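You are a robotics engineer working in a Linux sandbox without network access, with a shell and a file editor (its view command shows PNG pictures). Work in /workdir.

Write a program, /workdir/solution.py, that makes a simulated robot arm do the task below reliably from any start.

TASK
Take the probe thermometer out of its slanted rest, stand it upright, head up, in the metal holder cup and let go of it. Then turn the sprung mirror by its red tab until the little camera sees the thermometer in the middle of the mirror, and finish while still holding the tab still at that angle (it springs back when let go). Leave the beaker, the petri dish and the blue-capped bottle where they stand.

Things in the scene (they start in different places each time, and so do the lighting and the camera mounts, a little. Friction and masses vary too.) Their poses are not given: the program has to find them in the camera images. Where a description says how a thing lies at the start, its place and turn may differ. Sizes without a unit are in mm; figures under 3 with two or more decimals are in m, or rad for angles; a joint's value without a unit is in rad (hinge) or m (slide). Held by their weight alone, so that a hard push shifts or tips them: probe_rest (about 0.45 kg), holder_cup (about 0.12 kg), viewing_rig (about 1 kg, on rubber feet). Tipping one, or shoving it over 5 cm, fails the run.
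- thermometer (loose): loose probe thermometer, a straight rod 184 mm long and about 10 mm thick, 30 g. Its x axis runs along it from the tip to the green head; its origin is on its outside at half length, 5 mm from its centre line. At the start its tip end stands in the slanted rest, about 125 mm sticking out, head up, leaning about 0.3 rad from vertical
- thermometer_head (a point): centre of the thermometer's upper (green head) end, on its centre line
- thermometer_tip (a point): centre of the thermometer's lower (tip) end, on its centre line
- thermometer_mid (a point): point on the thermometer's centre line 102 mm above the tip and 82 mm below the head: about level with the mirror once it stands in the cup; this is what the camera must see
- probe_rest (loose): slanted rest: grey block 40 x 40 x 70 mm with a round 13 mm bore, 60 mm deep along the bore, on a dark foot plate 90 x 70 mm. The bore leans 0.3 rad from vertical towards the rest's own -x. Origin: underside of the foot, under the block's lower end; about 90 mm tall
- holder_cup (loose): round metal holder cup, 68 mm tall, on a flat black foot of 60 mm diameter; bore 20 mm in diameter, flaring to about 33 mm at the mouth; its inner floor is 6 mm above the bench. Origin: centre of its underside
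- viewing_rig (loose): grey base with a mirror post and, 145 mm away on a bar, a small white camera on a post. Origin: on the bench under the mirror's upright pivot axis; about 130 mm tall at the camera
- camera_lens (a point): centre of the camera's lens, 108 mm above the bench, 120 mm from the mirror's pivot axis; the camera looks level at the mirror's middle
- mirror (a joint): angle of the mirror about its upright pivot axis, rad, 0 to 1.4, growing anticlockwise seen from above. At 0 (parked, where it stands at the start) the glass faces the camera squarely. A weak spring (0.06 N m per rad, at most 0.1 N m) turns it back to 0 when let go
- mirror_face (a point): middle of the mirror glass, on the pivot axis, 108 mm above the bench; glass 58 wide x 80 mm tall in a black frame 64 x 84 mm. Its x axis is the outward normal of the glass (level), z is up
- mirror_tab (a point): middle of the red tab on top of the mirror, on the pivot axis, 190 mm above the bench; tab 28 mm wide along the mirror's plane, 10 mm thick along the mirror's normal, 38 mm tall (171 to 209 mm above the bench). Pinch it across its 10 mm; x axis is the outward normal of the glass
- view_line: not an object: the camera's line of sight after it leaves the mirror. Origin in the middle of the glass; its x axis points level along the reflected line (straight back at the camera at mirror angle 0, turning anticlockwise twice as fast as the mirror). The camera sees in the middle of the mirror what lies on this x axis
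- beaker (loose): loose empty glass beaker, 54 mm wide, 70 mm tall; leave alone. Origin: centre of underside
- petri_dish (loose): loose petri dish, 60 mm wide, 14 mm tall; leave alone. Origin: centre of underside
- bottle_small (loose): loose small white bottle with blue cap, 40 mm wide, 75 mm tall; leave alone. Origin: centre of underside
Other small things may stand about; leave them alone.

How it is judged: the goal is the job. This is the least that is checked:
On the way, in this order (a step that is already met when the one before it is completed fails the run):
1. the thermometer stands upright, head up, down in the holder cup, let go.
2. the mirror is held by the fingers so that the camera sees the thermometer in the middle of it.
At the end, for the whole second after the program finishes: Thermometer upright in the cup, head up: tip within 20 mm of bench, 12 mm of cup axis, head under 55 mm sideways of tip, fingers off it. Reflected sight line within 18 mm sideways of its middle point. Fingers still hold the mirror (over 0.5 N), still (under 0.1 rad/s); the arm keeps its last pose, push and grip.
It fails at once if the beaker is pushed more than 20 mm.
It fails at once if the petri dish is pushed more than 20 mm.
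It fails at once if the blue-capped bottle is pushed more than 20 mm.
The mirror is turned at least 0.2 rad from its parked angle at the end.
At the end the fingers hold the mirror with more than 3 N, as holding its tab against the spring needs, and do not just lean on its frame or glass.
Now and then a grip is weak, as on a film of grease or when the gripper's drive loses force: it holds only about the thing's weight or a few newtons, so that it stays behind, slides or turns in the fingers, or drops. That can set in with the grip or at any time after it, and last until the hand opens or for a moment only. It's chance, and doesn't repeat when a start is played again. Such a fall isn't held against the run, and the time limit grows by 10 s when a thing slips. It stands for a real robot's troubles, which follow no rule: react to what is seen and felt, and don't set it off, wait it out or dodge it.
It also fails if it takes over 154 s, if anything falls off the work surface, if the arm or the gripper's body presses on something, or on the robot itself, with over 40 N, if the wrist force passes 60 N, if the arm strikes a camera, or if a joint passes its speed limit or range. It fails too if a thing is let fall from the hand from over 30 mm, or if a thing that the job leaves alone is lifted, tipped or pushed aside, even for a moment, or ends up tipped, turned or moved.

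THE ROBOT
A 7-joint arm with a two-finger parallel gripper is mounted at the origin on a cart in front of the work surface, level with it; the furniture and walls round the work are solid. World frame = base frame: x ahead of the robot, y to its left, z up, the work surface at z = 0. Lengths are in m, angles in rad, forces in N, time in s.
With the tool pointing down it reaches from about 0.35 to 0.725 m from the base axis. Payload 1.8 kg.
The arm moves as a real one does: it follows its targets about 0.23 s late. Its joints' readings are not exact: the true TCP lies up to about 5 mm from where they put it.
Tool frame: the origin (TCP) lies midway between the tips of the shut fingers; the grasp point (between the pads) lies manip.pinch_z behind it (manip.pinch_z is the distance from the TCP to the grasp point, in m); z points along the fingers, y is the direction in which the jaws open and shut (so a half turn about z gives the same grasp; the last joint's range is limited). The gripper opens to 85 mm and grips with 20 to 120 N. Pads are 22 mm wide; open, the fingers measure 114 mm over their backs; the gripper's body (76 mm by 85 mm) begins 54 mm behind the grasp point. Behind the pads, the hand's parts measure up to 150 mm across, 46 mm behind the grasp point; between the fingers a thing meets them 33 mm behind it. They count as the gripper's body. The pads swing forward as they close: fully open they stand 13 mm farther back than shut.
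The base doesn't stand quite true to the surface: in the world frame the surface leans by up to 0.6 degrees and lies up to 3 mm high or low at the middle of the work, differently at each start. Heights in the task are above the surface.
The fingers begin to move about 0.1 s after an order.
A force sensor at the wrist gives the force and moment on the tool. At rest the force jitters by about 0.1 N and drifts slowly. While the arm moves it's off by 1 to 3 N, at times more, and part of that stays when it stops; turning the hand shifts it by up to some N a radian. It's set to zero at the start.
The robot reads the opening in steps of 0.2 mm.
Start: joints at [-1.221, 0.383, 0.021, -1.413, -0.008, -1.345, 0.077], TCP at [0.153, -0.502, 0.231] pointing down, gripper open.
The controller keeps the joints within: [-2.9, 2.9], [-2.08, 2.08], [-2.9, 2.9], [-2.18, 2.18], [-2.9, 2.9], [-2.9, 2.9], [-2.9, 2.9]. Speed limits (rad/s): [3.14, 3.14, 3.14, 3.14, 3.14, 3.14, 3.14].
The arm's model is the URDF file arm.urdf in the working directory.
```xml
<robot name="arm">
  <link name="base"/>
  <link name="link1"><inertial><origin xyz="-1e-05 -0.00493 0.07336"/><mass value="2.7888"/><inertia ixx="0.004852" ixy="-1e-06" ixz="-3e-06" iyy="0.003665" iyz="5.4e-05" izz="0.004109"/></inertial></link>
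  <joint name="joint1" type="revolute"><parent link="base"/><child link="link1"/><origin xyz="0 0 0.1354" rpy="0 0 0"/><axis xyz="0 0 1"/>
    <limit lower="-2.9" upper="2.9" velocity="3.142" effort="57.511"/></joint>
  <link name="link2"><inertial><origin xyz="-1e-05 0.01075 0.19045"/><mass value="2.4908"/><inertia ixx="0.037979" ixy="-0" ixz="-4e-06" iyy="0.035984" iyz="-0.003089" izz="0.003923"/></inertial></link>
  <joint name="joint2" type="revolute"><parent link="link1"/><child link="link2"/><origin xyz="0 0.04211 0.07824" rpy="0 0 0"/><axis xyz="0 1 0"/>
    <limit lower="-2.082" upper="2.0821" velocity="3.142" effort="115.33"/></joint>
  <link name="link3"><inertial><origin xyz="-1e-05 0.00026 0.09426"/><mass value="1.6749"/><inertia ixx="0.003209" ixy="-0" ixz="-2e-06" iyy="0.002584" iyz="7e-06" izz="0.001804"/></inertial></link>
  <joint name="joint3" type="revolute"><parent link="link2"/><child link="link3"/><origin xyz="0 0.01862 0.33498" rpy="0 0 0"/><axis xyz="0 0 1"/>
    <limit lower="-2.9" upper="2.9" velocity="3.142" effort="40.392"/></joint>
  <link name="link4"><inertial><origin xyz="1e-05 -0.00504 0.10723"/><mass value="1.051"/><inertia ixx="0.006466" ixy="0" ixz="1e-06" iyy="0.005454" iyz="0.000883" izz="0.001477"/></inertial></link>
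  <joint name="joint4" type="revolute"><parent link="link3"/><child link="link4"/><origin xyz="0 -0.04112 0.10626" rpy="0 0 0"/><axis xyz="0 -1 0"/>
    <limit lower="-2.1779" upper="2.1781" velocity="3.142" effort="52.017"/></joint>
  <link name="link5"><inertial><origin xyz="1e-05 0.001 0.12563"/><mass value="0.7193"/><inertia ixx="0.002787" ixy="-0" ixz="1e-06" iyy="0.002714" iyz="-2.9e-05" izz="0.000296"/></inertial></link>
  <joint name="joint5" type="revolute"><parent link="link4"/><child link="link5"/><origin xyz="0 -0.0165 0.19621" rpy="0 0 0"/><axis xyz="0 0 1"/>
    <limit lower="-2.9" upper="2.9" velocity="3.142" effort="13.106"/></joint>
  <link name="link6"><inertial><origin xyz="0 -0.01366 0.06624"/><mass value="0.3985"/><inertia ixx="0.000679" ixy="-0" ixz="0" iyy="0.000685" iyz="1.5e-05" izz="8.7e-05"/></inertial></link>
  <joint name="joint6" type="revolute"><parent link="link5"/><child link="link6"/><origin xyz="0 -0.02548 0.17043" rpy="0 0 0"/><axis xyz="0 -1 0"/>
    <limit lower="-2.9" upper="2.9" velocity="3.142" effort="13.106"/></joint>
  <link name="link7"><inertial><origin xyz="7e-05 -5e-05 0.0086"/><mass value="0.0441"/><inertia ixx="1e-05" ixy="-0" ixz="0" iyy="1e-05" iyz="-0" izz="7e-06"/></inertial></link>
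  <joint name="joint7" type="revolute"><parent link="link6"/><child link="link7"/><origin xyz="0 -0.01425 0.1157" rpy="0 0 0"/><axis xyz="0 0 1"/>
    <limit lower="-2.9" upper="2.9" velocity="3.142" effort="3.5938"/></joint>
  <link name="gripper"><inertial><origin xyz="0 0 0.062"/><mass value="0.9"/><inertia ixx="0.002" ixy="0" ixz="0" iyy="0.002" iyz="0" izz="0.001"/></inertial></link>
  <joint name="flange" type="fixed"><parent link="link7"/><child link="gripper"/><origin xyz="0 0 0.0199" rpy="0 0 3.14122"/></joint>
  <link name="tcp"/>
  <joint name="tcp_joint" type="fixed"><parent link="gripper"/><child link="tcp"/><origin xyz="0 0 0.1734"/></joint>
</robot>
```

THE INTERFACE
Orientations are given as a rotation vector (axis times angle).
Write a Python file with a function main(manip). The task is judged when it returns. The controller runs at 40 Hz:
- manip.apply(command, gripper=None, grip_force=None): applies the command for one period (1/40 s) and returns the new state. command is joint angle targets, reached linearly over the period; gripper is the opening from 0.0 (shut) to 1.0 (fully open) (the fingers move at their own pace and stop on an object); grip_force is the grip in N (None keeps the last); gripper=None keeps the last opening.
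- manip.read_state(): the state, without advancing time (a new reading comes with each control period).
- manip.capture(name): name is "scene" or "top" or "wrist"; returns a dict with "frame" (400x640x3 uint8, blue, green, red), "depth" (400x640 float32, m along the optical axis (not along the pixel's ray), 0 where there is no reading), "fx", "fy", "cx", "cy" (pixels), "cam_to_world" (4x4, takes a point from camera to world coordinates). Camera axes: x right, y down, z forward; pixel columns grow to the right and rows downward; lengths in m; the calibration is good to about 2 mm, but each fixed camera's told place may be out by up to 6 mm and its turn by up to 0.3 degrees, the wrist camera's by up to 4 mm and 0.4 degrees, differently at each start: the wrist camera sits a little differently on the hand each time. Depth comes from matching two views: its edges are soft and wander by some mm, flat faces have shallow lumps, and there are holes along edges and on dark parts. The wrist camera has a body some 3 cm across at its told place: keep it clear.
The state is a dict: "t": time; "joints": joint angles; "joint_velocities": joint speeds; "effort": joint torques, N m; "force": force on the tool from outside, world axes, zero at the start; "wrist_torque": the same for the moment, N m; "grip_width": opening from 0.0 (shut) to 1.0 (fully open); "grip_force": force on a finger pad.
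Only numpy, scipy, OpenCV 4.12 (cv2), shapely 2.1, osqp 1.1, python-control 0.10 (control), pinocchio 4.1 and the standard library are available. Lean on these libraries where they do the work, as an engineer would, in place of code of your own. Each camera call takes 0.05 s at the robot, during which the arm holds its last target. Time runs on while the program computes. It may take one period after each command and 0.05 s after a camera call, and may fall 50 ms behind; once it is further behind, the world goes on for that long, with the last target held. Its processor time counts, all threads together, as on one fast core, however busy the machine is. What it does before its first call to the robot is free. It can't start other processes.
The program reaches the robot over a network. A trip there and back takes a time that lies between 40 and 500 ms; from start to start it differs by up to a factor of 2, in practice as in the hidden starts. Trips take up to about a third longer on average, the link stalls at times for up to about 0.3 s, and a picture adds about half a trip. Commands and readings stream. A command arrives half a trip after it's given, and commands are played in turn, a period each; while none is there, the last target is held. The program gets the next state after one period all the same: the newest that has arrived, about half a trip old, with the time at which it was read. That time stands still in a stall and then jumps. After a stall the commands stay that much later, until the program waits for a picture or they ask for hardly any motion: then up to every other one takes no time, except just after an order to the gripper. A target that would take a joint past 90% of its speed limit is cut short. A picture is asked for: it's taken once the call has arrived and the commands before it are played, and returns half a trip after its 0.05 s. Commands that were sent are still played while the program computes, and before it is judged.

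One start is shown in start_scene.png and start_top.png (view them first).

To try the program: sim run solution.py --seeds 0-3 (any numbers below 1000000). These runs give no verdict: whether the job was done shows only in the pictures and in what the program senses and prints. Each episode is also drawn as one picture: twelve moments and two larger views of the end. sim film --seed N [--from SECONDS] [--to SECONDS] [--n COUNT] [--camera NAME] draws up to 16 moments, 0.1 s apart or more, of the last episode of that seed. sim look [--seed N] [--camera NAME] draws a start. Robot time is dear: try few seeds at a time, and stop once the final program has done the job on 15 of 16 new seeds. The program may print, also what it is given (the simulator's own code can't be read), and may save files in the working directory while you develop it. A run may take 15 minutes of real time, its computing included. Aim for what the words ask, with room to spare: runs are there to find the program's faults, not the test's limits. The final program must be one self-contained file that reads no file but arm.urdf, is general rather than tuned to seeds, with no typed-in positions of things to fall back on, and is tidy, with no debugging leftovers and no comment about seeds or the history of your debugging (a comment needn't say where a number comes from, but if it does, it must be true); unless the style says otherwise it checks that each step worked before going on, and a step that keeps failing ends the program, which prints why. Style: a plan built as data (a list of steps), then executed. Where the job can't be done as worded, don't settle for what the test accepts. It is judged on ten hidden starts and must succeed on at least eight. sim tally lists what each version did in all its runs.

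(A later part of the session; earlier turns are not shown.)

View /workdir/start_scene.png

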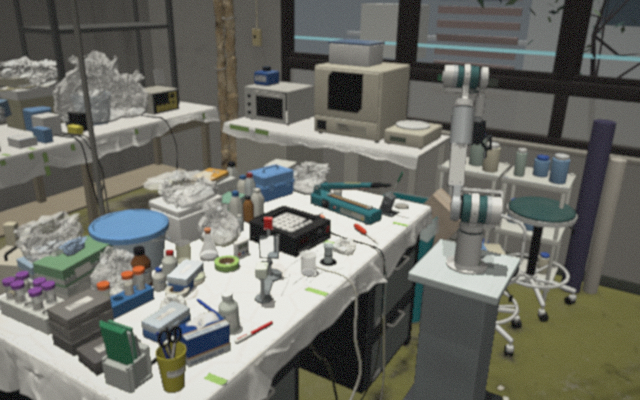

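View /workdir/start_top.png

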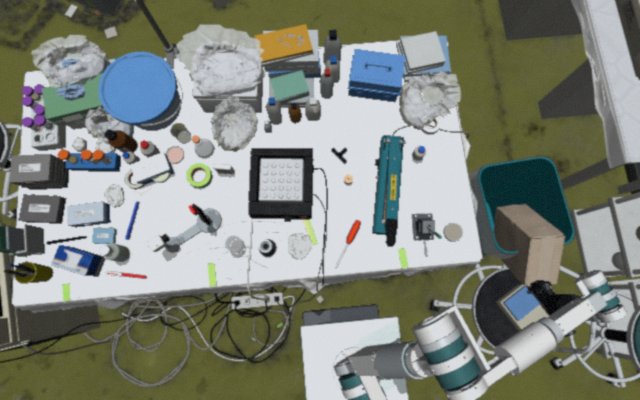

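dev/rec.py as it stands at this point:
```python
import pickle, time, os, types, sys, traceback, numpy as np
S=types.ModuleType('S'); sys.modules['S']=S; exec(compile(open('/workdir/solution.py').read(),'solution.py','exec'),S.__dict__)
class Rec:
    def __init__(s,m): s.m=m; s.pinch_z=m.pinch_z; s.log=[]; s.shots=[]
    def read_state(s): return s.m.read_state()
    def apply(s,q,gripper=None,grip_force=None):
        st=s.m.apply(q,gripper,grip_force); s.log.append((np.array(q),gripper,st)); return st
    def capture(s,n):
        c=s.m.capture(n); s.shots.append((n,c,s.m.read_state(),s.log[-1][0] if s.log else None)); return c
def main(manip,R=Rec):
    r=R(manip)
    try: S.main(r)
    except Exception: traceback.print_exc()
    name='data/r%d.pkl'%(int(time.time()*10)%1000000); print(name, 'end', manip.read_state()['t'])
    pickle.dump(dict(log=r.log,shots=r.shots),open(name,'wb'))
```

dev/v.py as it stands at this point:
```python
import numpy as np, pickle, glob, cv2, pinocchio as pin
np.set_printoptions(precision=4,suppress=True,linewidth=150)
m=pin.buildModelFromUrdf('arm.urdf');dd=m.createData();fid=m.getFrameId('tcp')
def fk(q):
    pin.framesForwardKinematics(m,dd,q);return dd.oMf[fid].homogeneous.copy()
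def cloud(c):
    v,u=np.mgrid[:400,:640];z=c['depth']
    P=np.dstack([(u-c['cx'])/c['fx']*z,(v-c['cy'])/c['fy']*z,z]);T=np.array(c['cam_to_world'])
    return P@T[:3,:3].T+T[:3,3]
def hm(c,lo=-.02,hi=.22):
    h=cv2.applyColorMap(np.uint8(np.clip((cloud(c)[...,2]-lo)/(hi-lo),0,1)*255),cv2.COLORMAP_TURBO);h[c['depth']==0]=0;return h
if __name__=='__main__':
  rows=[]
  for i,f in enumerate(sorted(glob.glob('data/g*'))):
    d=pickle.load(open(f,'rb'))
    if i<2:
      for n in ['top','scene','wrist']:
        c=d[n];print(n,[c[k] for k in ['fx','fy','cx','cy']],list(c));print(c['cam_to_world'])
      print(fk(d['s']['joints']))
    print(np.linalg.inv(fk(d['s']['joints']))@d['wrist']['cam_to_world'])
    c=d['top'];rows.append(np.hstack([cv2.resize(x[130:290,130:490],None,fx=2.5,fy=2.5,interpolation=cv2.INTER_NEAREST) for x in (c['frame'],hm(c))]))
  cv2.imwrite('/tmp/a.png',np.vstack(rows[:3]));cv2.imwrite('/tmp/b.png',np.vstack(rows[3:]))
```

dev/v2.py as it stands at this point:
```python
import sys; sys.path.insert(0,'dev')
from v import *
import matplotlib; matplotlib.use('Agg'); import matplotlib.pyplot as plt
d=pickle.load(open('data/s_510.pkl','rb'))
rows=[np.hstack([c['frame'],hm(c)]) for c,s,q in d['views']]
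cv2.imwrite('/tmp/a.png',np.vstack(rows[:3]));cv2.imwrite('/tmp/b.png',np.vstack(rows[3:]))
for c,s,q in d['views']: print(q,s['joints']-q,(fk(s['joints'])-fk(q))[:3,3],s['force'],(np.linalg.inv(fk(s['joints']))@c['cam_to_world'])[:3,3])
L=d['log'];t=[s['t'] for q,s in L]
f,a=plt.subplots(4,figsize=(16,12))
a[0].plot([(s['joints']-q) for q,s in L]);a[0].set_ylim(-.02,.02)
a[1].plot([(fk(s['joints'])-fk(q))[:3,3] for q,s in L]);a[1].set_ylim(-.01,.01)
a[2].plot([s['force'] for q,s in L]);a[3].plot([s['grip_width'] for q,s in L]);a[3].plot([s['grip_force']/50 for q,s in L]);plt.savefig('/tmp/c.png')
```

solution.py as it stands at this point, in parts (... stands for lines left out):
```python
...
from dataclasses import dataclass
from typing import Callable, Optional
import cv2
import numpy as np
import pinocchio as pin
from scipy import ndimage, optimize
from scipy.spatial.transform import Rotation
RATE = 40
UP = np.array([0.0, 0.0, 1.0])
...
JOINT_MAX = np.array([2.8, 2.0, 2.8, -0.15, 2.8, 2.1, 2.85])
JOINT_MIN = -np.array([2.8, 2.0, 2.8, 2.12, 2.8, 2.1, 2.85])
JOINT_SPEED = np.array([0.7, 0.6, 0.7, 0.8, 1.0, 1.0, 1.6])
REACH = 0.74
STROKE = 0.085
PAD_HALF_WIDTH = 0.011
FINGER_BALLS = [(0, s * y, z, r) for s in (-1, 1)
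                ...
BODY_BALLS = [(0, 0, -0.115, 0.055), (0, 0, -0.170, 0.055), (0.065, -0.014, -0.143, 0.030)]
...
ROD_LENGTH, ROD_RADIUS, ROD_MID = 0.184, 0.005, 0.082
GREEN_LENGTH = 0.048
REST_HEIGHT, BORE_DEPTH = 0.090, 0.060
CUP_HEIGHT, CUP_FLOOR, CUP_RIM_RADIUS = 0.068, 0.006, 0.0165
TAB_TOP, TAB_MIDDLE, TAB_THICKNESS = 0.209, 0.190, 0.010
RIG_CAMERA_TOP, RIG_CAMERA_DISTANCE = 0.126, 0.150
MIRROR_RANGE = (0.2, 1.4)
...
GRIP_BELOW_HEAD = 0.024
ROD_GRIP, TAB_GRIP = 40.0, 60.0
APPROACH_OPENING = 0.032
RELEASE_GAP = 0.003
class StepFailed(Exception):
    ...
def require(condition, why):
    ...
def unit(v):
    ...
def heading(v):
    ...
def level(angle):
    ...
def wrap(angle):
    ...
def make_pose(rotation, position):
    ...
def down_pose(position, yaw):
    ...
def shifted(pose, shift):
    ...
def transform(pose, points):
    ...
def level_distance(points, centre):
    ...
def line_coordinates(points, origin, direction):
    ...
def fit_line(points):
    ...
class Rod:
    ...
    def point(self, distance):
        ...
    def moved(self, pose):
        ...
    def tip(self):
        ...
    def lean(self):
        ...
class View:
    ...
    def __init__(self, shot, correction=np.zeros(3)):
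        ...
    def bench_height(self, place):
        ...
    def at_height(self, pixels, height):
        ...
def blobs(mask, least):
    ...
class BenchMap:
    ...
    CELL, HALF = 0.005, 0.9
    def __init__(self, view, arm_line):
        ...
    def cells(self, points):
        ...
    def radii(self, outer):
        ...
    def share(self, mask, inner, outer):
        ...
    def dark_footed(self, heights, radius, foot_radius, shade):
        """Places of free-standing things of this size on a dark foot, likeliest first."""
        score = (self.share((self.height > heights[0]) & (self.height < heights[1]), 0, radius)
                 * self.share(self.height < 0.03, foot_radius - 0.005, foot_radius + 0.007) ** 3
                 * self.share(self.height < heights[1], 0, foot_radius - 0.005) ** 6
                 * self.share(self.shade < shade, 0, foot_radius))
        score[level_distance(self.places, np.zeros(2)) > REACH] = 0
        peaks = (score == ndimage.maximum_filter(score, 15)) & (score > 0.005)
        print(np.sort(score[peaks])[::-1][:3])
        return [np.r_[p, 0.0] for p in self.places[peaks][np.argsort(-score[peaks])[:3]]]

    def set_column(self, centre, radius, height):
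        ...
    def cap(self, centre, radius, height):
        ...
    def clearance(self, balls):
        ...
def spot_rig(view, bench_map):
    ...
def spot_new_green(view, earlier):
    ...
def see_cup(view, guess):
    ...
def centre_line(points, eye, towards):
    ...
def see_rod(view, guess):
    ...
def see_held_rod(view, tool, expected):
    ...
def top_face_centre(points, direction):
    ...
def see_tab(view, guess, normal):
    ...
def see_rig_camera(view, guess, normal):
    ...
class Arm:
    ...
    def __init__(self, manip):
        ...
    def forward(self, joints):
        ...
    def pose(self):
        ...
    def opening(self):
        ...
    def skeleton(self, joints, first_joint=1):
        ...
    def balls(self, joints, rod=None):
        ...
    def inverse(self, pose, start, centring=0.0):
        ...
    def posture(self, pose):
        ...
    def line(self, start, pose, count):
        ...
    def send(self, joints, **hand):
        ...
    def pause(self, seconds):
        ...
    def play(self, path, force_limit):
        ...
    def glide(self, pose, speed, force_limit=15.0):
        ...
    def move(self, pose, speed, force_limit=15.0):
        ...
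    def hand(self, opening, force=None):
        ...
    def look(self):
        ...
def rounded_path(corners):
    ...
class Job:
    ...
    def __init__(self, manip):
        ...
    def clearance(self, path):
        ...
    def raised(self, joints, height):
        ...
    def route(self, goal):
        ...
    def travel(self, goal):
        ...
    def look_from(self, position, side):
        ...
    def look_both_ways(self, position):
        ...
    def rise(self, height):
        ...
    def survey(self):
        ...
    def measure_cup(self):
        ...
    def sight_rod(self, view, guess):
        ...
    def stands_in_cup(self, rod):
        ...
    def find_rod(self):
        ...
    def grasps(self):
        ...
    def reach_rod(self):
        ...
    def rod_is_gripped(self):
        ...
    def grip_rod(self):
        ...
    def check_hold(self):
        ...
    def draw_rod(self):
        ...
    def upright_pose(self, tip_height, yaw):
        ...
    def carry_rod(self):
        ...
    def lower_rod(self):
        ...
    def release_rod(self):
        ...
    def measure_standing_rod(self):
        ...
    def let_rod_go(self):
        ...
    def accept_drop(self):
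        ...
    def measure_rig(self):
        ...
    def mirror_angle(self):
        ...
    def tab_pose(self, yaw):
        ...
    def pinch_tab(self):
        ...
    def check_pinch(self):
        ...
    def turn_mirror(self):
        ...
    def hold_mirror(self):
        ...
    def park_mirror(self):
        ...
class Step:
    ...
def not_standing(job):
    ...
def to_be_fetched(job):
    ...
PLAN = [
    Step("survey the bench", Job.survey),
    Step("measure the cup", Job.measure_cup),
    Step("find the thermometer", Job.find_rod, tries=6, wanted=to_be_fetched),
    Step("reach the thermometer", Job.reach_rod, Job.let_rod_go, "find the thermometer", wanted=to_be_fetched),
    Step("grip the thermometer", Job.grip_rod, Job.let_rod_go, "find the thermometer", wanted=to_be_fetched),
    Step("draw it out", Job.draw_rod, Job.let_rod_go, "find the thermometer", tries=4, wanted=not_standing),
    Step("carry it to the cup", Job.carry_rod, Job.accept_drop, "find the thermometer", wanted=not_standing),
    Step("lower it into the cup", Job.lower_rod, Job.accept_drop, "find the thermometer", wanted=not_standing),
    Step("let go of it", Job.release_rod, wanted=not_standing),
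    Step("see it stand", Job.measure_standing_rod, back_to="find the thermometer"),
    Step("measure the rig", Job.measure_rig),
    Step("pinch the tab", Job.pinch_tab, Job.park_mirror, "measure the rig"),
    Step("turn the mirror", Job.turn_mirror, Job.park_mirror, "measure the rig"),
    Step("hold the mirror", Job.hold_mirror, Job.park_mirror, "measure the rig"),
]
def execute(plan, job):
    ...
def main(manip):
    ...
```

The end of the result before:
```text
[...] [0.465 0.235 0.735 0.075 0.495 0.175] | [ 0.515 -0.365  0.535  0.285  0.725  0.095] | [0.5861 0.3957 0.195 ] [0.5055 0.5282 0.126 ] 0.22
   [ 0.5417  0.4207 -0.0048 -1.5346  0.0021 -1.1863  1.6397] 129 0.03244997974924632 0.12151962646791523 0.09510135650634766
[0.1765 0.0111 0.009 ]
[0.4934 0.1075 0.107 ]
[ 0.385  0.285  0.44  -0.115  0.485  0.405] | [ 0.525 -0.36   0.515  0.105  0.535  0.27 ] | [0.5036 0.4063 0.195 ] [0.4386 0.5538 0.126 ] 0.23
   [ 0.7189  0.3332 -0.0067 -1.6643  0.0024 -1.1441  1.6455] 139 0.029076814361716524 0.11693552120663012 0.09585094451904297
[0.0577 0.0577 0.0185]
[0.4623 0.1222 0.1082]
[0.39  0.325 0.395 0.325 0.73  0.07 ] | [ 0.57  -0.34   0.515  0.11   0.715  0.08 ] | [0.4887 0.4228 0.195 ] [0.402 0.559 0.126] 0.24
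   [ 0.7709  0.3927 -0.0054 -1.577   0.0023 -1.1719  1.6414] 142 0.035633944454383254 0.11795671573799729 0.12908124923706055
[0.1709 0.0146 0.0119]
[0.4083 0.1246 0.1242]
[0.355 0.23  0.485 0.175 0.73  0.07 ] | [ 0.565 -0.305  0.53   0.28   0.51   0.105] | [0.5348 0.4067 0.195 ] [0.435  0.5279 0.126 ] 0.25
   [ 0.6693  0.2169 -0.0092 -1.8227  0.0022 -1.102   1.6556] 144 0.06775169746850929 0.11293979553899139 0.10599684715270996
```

```bash
cd /workdir; python3 - <<'E'
s=open('solution.py').read()
s=s.replace("        print(np.sort(score[peaks])[::-1][:3])\n","")
s=s.replace("""        peaks = (score == ndimage.maximum_filter(score, 15)) & (score > 0.005)
        return [np.r_[p, 0.0] for p in self.places[peaks][np.argsort(-score[peaks])[:3]]]
""","""        places = []
        while len(places) < 3 and score.max() > 0.005:
            places.append(np.r_[self.places.reshape(-1, 2)[score.argmax()], 0.0])
            score[level_distance(self.places, places[-1]) < 0.04] = 0
        return places
""")
open('solution.py','w').write(s)
E
time sim run dev/rec.py --seeds 1-2
```

```text
seed 1: ran (27.14 s, 0.29 s of it while the program computed)
  peaks (forces smoothed over 0.04 s; joint_speed as a share of its limit): {'wrist_N': 2.01, 'joint_speed': 0.51}
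  printed:
      0.0 s  survey the bench
      0.0 s  measure the cup
    cup at [0.4212 0.1877 0.0047], camera offset [0.0019 0.0034 0.    ]
      8.8 s  find the thermometer
    'find the thermometer' failed: the thermometer is not in view
     12.2 s  find the thermometer
    'find the thermometer' failed: the thermometer is not in view
     15.3 s  find the thermometer
    'find the thermometer' failed: the thermometer is not in view
     17.8 s  find the thermometer
    'find the thermometer' failed: the thermometer is nowhere within reach
     22.6 s  find the thermometer
    'find the thermometer' failed: the thermometer is nowhere within reach
     23.9 s  find the thermometer
    'find the thermometer' failed: the thermometer is nowhere within reach
    Giving up: 'find the thermometer' keeps failing: the thermometer is nowhere within reach
    data/r195644.pkl end 25.6833
seed 2: ran (70.08 s, 0.59 s of it while the program computed)
  peaks (forces smoothed over 0.04 s; joint_speed as a share of its limit): {'wrist_N': 9.39, 'joint_speed': 0.52}
  printed:
      0.0 s  survey the bench
      0.0 s  measure the cup
    cup at [0.4579 0.2368 0.0031], camera offset [ 0.0033 -0.0005  0.    ]
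      9.1 s  find the thermometer
    thermometer head at [ 0.465  -0.3282  0.1951], leaning 0.36
     13.3 s  reach the thermometer
    thermometer head at [ 0.4641 -0.3276  0.1961], leaning 0.36
     20.7 s  grip the thermometer
    held: head [-0.0015  0.0003 -0.0418] tip [ 0.0031 -0.0004  0.1421] slid 0.0008
     21.8 s  draw it out
    held: head [-0.0017  0.0009 -0.0416] tip [ 0.0016 -0.0011  0.1424] slid 0.0002
     26.4 s  carry it to the cup
    held: head [-0.0005  0.0004 -0.043 ] tip [ 0.0023 -0.0002  0.141 ] slid -0.0014
     30.0 s  lower it into the cup
    held: head [-0.0007  0.0012 -0.0423] tip [ 0.0022 -0.0018  0.1416] slid 0.0006
     36.5 s  let go of it
     39.9 s  see it stand
    standing: middles [[0.4522 0.2538 0.1073]
     [0.4522 0.2511 0.1082]], lean 0.21, tip off by [ 0.0026 -0.0038  0.0048]
     46.8 s  measure the rig
    rig sights [[[0.5757 0.397  0.2134]
      [0.4967 0.5348 0.1332]]
    
     [[0.5772 0.3966 0.2138]
      [0.4976 0.534  0.1329]]]
     54.7 s  pinch the tab
    tab again [0.5769 0.3972 0.2141] [0.5765 0.3968 0.2136]
    pinch force [-0.39430144  0.16968829 -2.6381803 ]
    pinch width 0.0093 force 60.1
     62.8 s  turn the mirror
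    turning the mirror by 0.954
    pinch width 0.0093 force 61.3
     67.1 s  hold the mirror
    pinch width 0.0093 force 61.3
    Done: the thermometer stands in the cup and the mirror is held on it.
    data/r196423.pkl end 68.3083
seed 1 drawn, picture: /workdir/pics/film_10_1.png
seed 2 drawn, picture: /workdir/pics/film_10_2.png
2 run

real	2m21.355s
user	0m0.025s
sys	0m0.016s
```

```bash
cd /workdir; cat > dev/show.py <<'E'
import sys; sys.path[:0]=['dev','.']
from v import *
import matplotlib; matplotlib.use('Agg'); import matplotlib.pyplot as plt
d=pickle.load(open(sys.argv[1],'rb'))
idx=[int(x) for x in sys.argv[2:]] or range(len(d['shots']))
ims=[]
for i in idx:
    n,c,s,q=d['shots'][i];im=c['frame'].copy();cv2.putText(im,f"{i} t={s['t']:.1f}",(5,20),0,.7,(0,0,255),2);ims.append(im)
while len(ims)%3: ims.append(ims[0]*0)
cv2.imwrite('/tmp/a.png',np.vstack([np.hstack(ims[i:i+3]) for i in range(0,len(ims),3)]))
L=d['log'];t=[s['t'] for q,g,s in L]
f,a=plt.subplots(4,figsize=(18,11),sharex=True)
a[0].plot(t,[fk(s['joints'])[:3,3] for q,g,s in L]);a[1].plot(t,[s['force'] for q,g,s in L]);a[2].plot(t,[s['wrist_torque'] for q,g,s in L])
a[3].plot(t,[s['grip_width']*85 for q,g,s in L]);a[3].plot(t,[s['grip_force'] for q,g,s in L])
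for x in a:x.grid()
plt.tight_layout();plt.savefig('/tmp/c.png',dpi=90)
E
python3 dev/show.py data/r195644.pkl 0 2 3; cp /tmp/a.png /tmp/b.png; python3 dev/show.py data/r196423.pkl 3 4 5 6 7 8 9 10 11 12 13 14
```

View /tmp/b.png

View /tmp/a.png

View /tmp/c.png

View /workdir/pics/film_10_2.png

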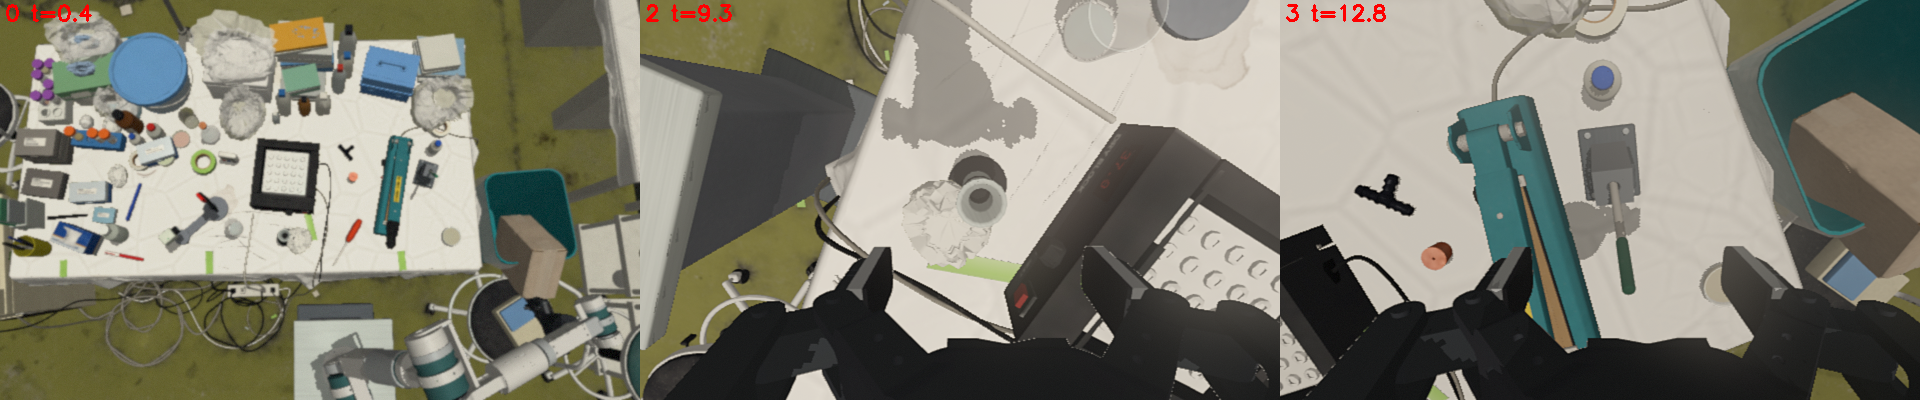

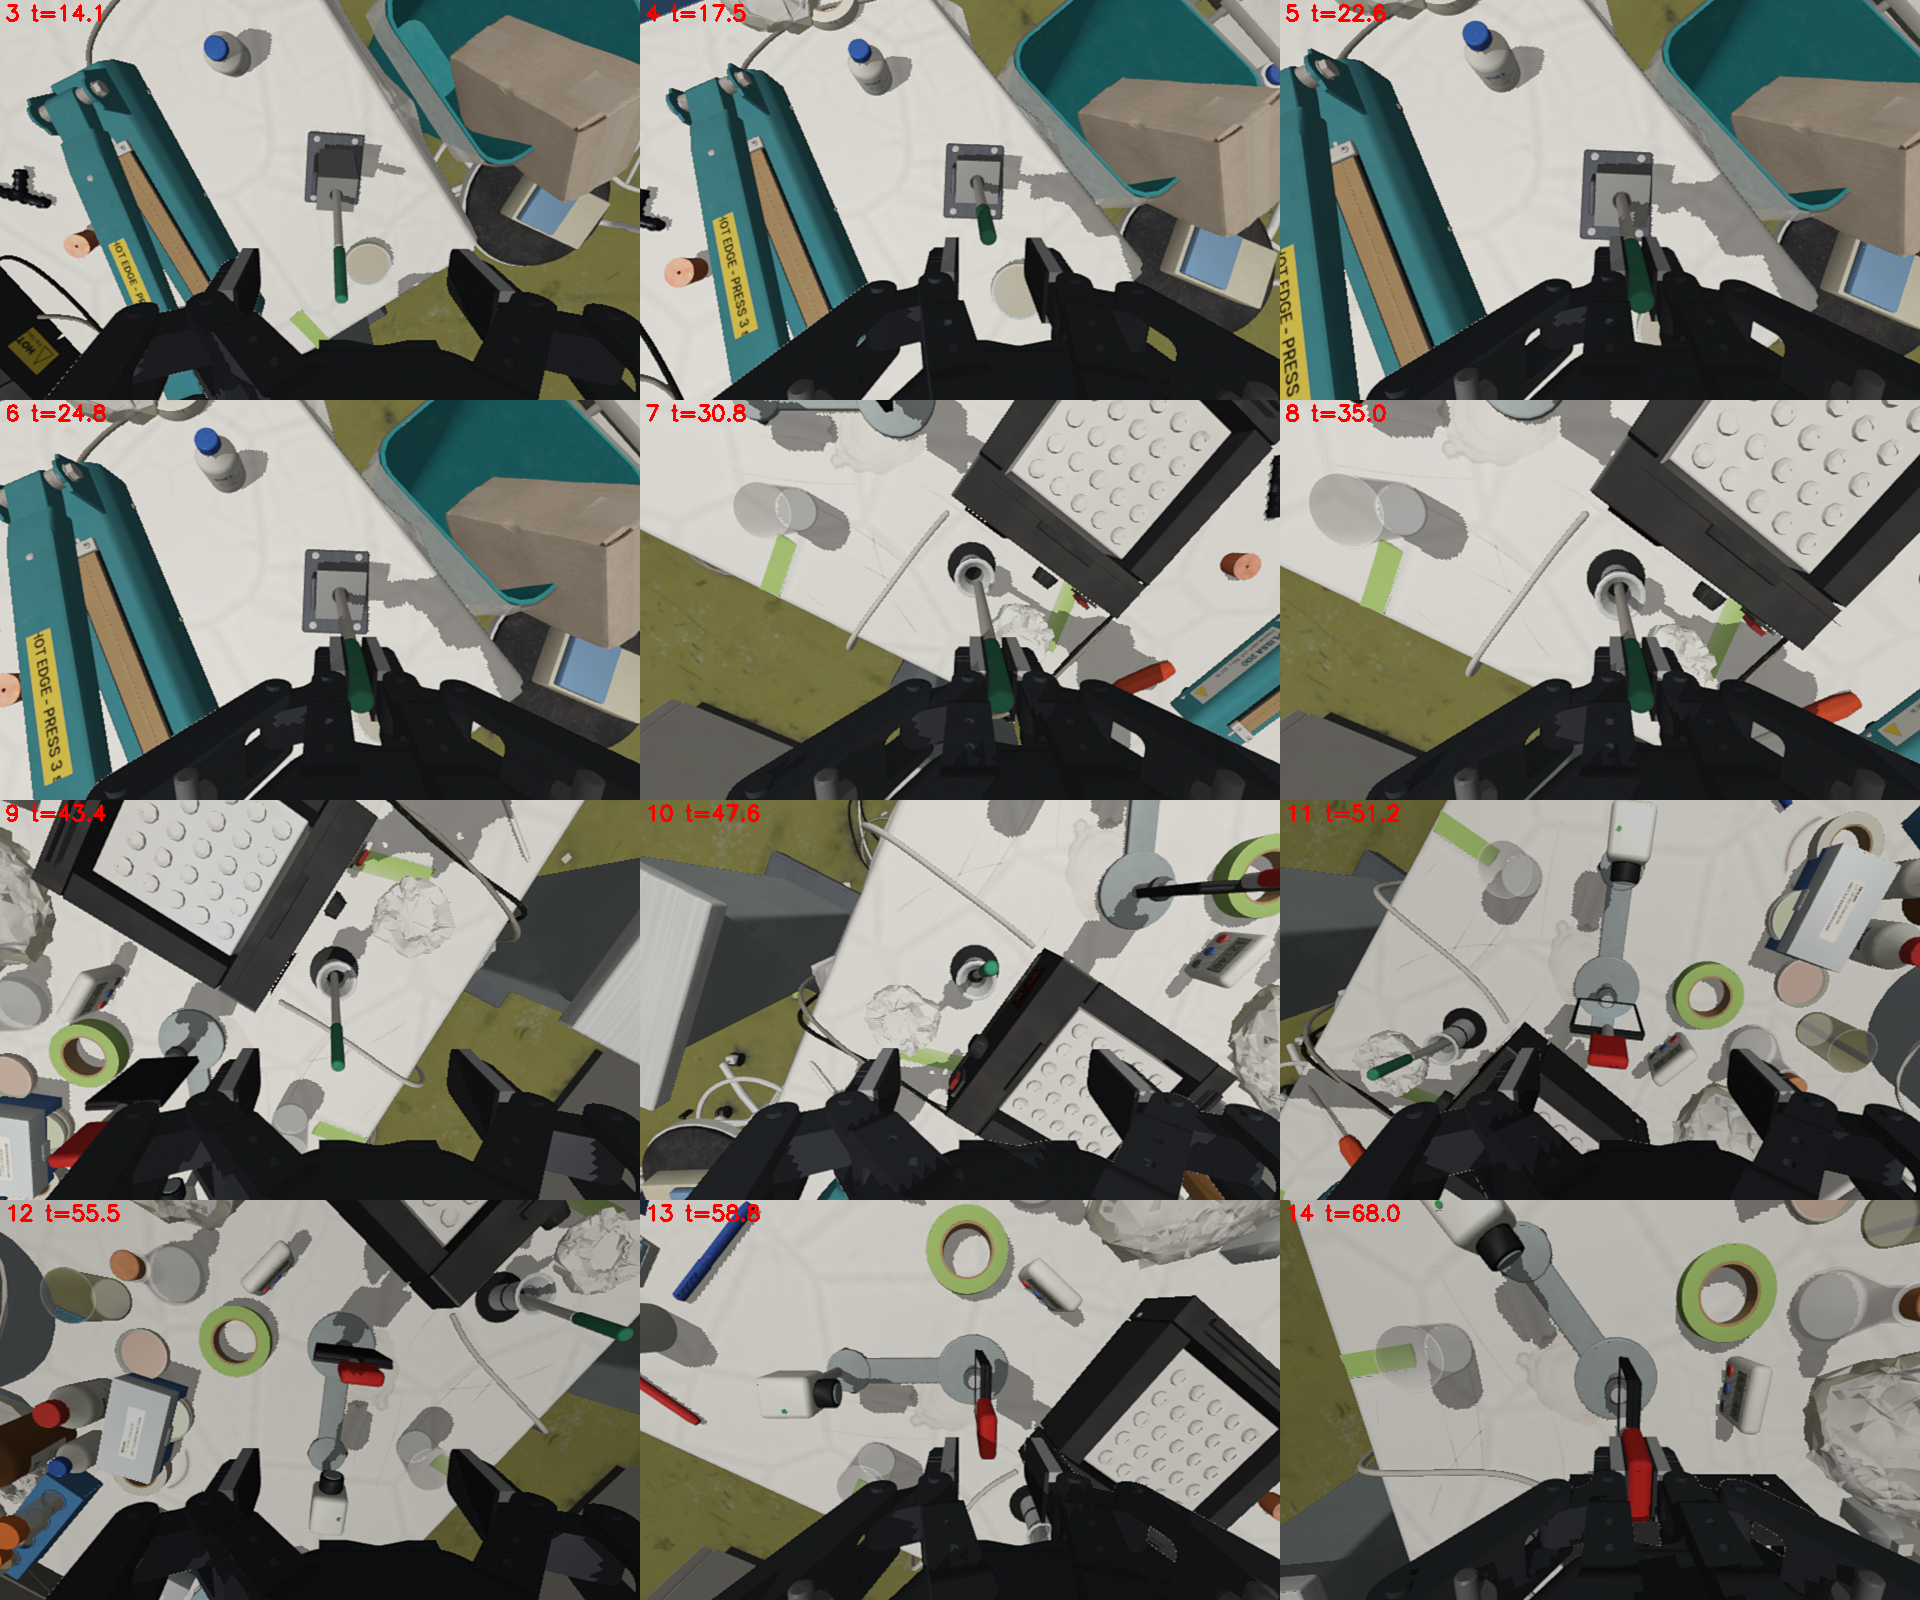

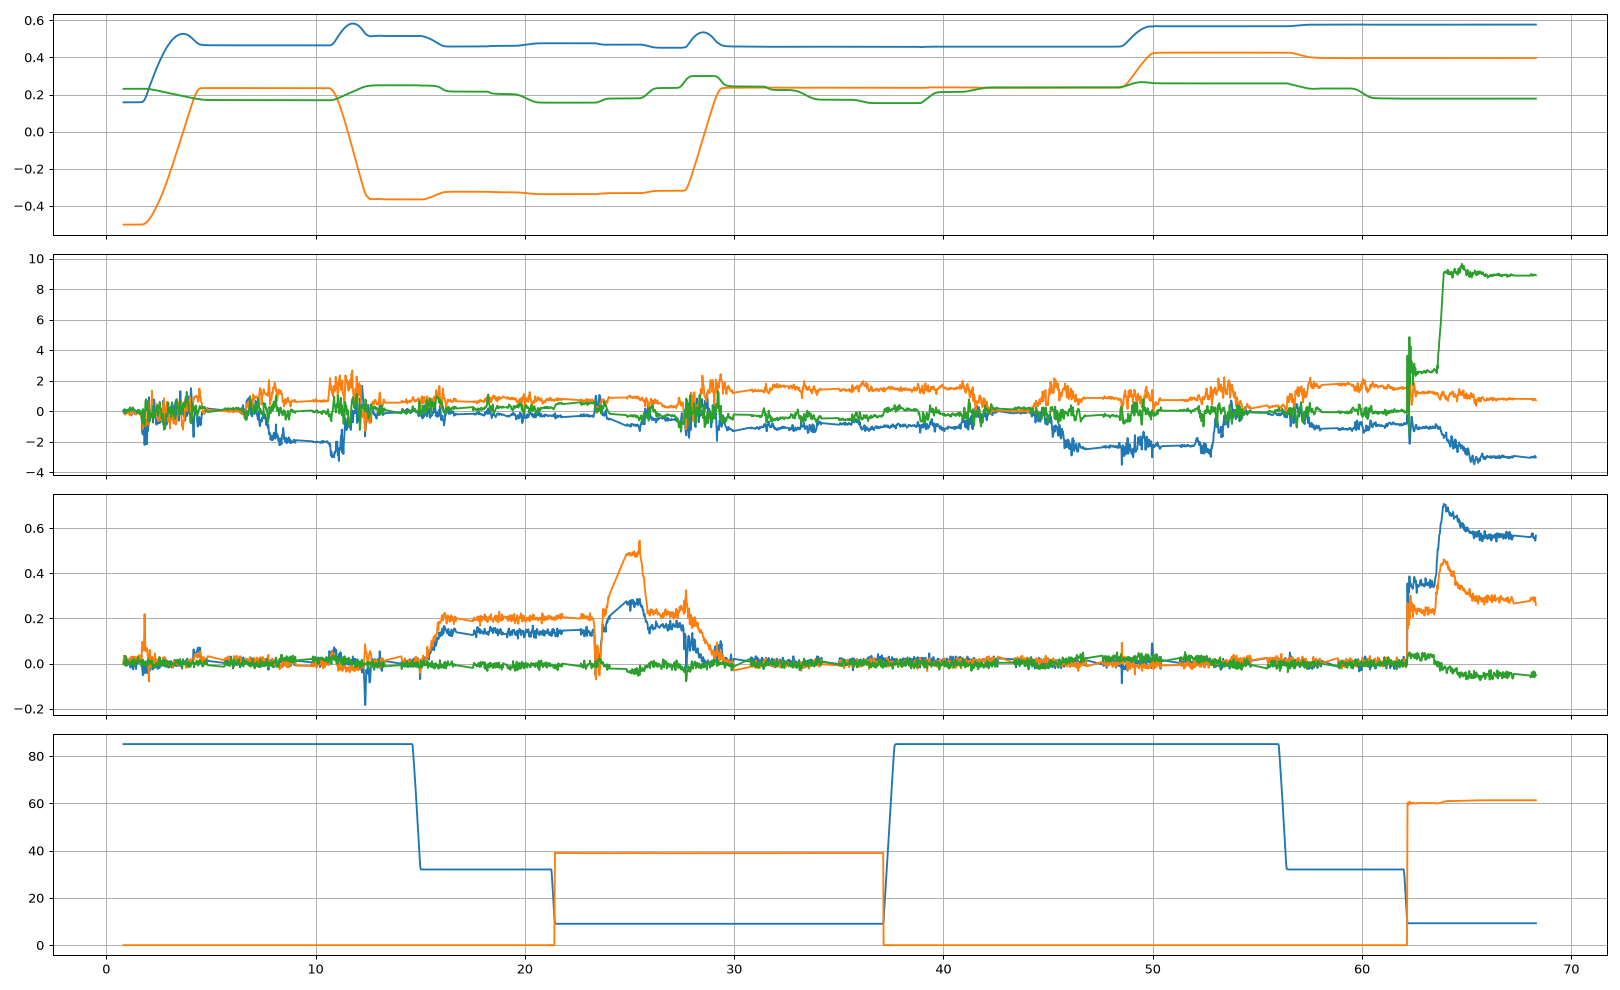

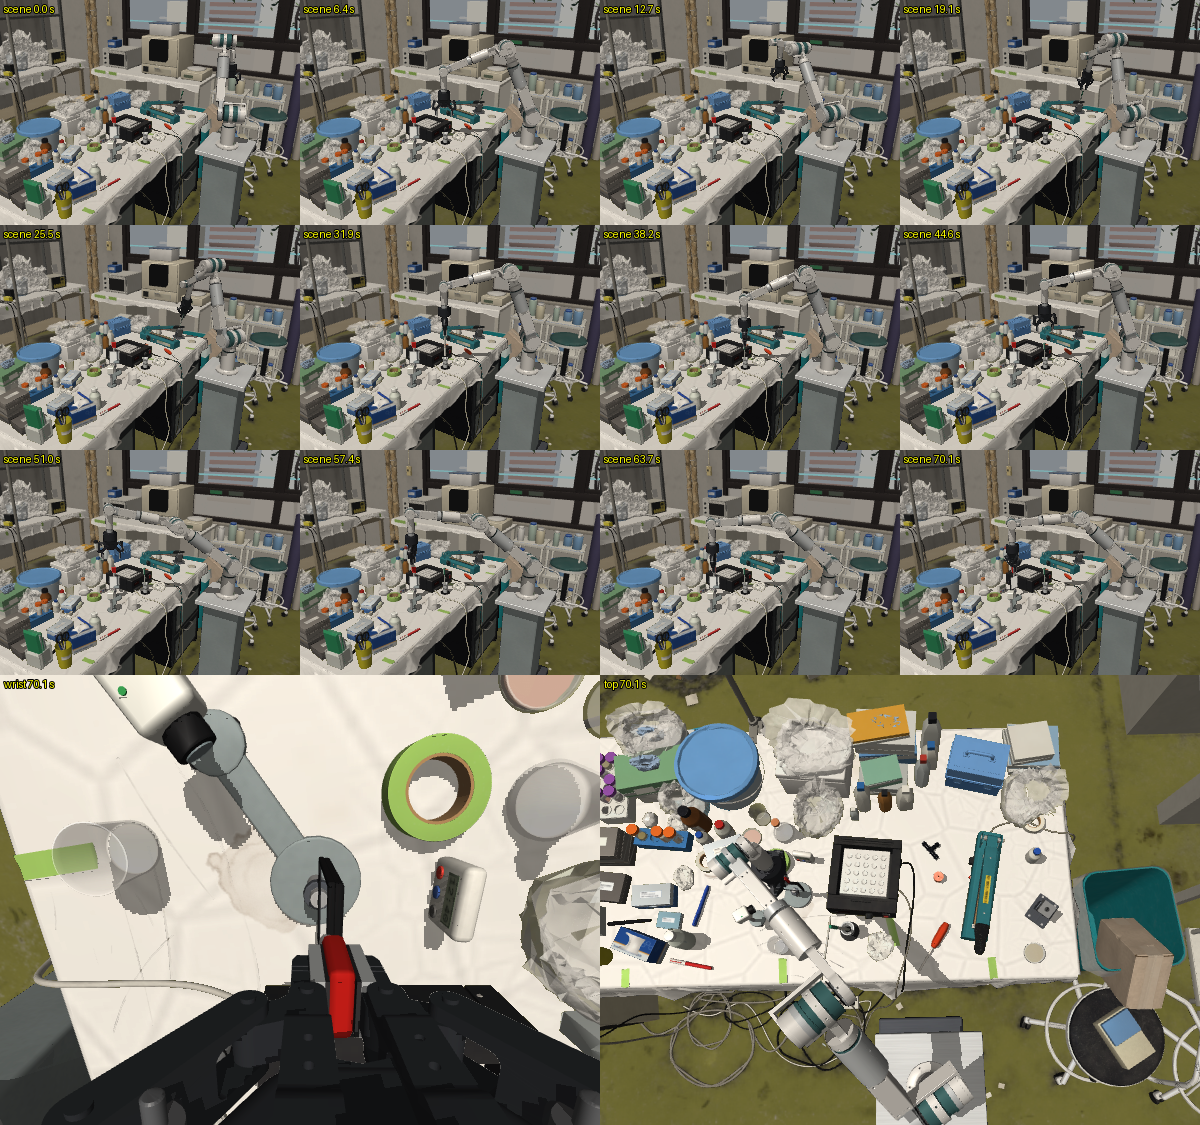

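```bash
cd /workdir; cat > dev/t2.py <<'E'
import sys,time; sys.path[:0]=['dev','.']
from v import *
import solution as S
for f,i,u,v0,v1 in (('r195644',3,346,245,285),('r196423',3,340,250,295),('r196423',7,358,250,300)):
    c=pickle.load(open(f'data/{f}.pkl','rb'))['shots'][i][1];im=c['frame']
    p=im[v0:v1:8,u];print(p.tolist(),cv2.cvtColor(p[None],cv2.COLOR_BGR2HSV).tolist())
c=pickle.load(open(f'data/r195644.pkl','rb'))['shots'][3][1];im=c['frame']
p=im[150:300:30,215];print(p.tolist(),cv2.cvtColor(p[None],cv2.COLOR_BGR2HSV).tolist())
E
python3 dev/t2.py; for s in 6 7 8 9 10 11; do sim look --seed $s --camera wrist; done
```

```text
[[61, 74, 59], [64, 78, 61], [64, 78, 60], [63, 77, 58], [61, 75, 57]] [[[64, 52, 74], [65, 56, 78], [67, 59, 78], [68, 63, 77], [67, 61, 75]]]
[[45, 61, 23], [47, 65, 25], [51, 69, 27], [53, 73, 28], [56, 76, 30], [58, 79, 32]] [[[77, 159, 61], [77, 157, 65], [77, 155, 69], [77, 157, 73], [77, 154, 76], [77, 152, 79]]]
[[39, 53, 21], [40, 54, 21], [39, 54, 20], [42, 56, 22], [42, 57, 25], [44, 60, 22], [54, 75, 28]] [[[77, 154, 53], [77, 156, 54], [77, 161, 54], [78, 155, 56], [76, 143, 57], [77, 162, 60], [77, 160, 75]]]
[[115, 114, 66], [113, 113, 62], [116, 115, 62], [112, 110, 58], [27, 26, 24]] [[[91, 109, 115], [90, 115, 113], [91, 119, 116], [91, 123, 112], [100, 28, 27]]]
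picture: /workdir/pics/look_6.png
picture: /workdir/pics/look_7.png
picture: /workdir/pics/look_8.png
picture: /workdir/pics/look_9.png
picture: /workdir/pics/look_10.png
picture: /workdir/pics/look_11.png
```

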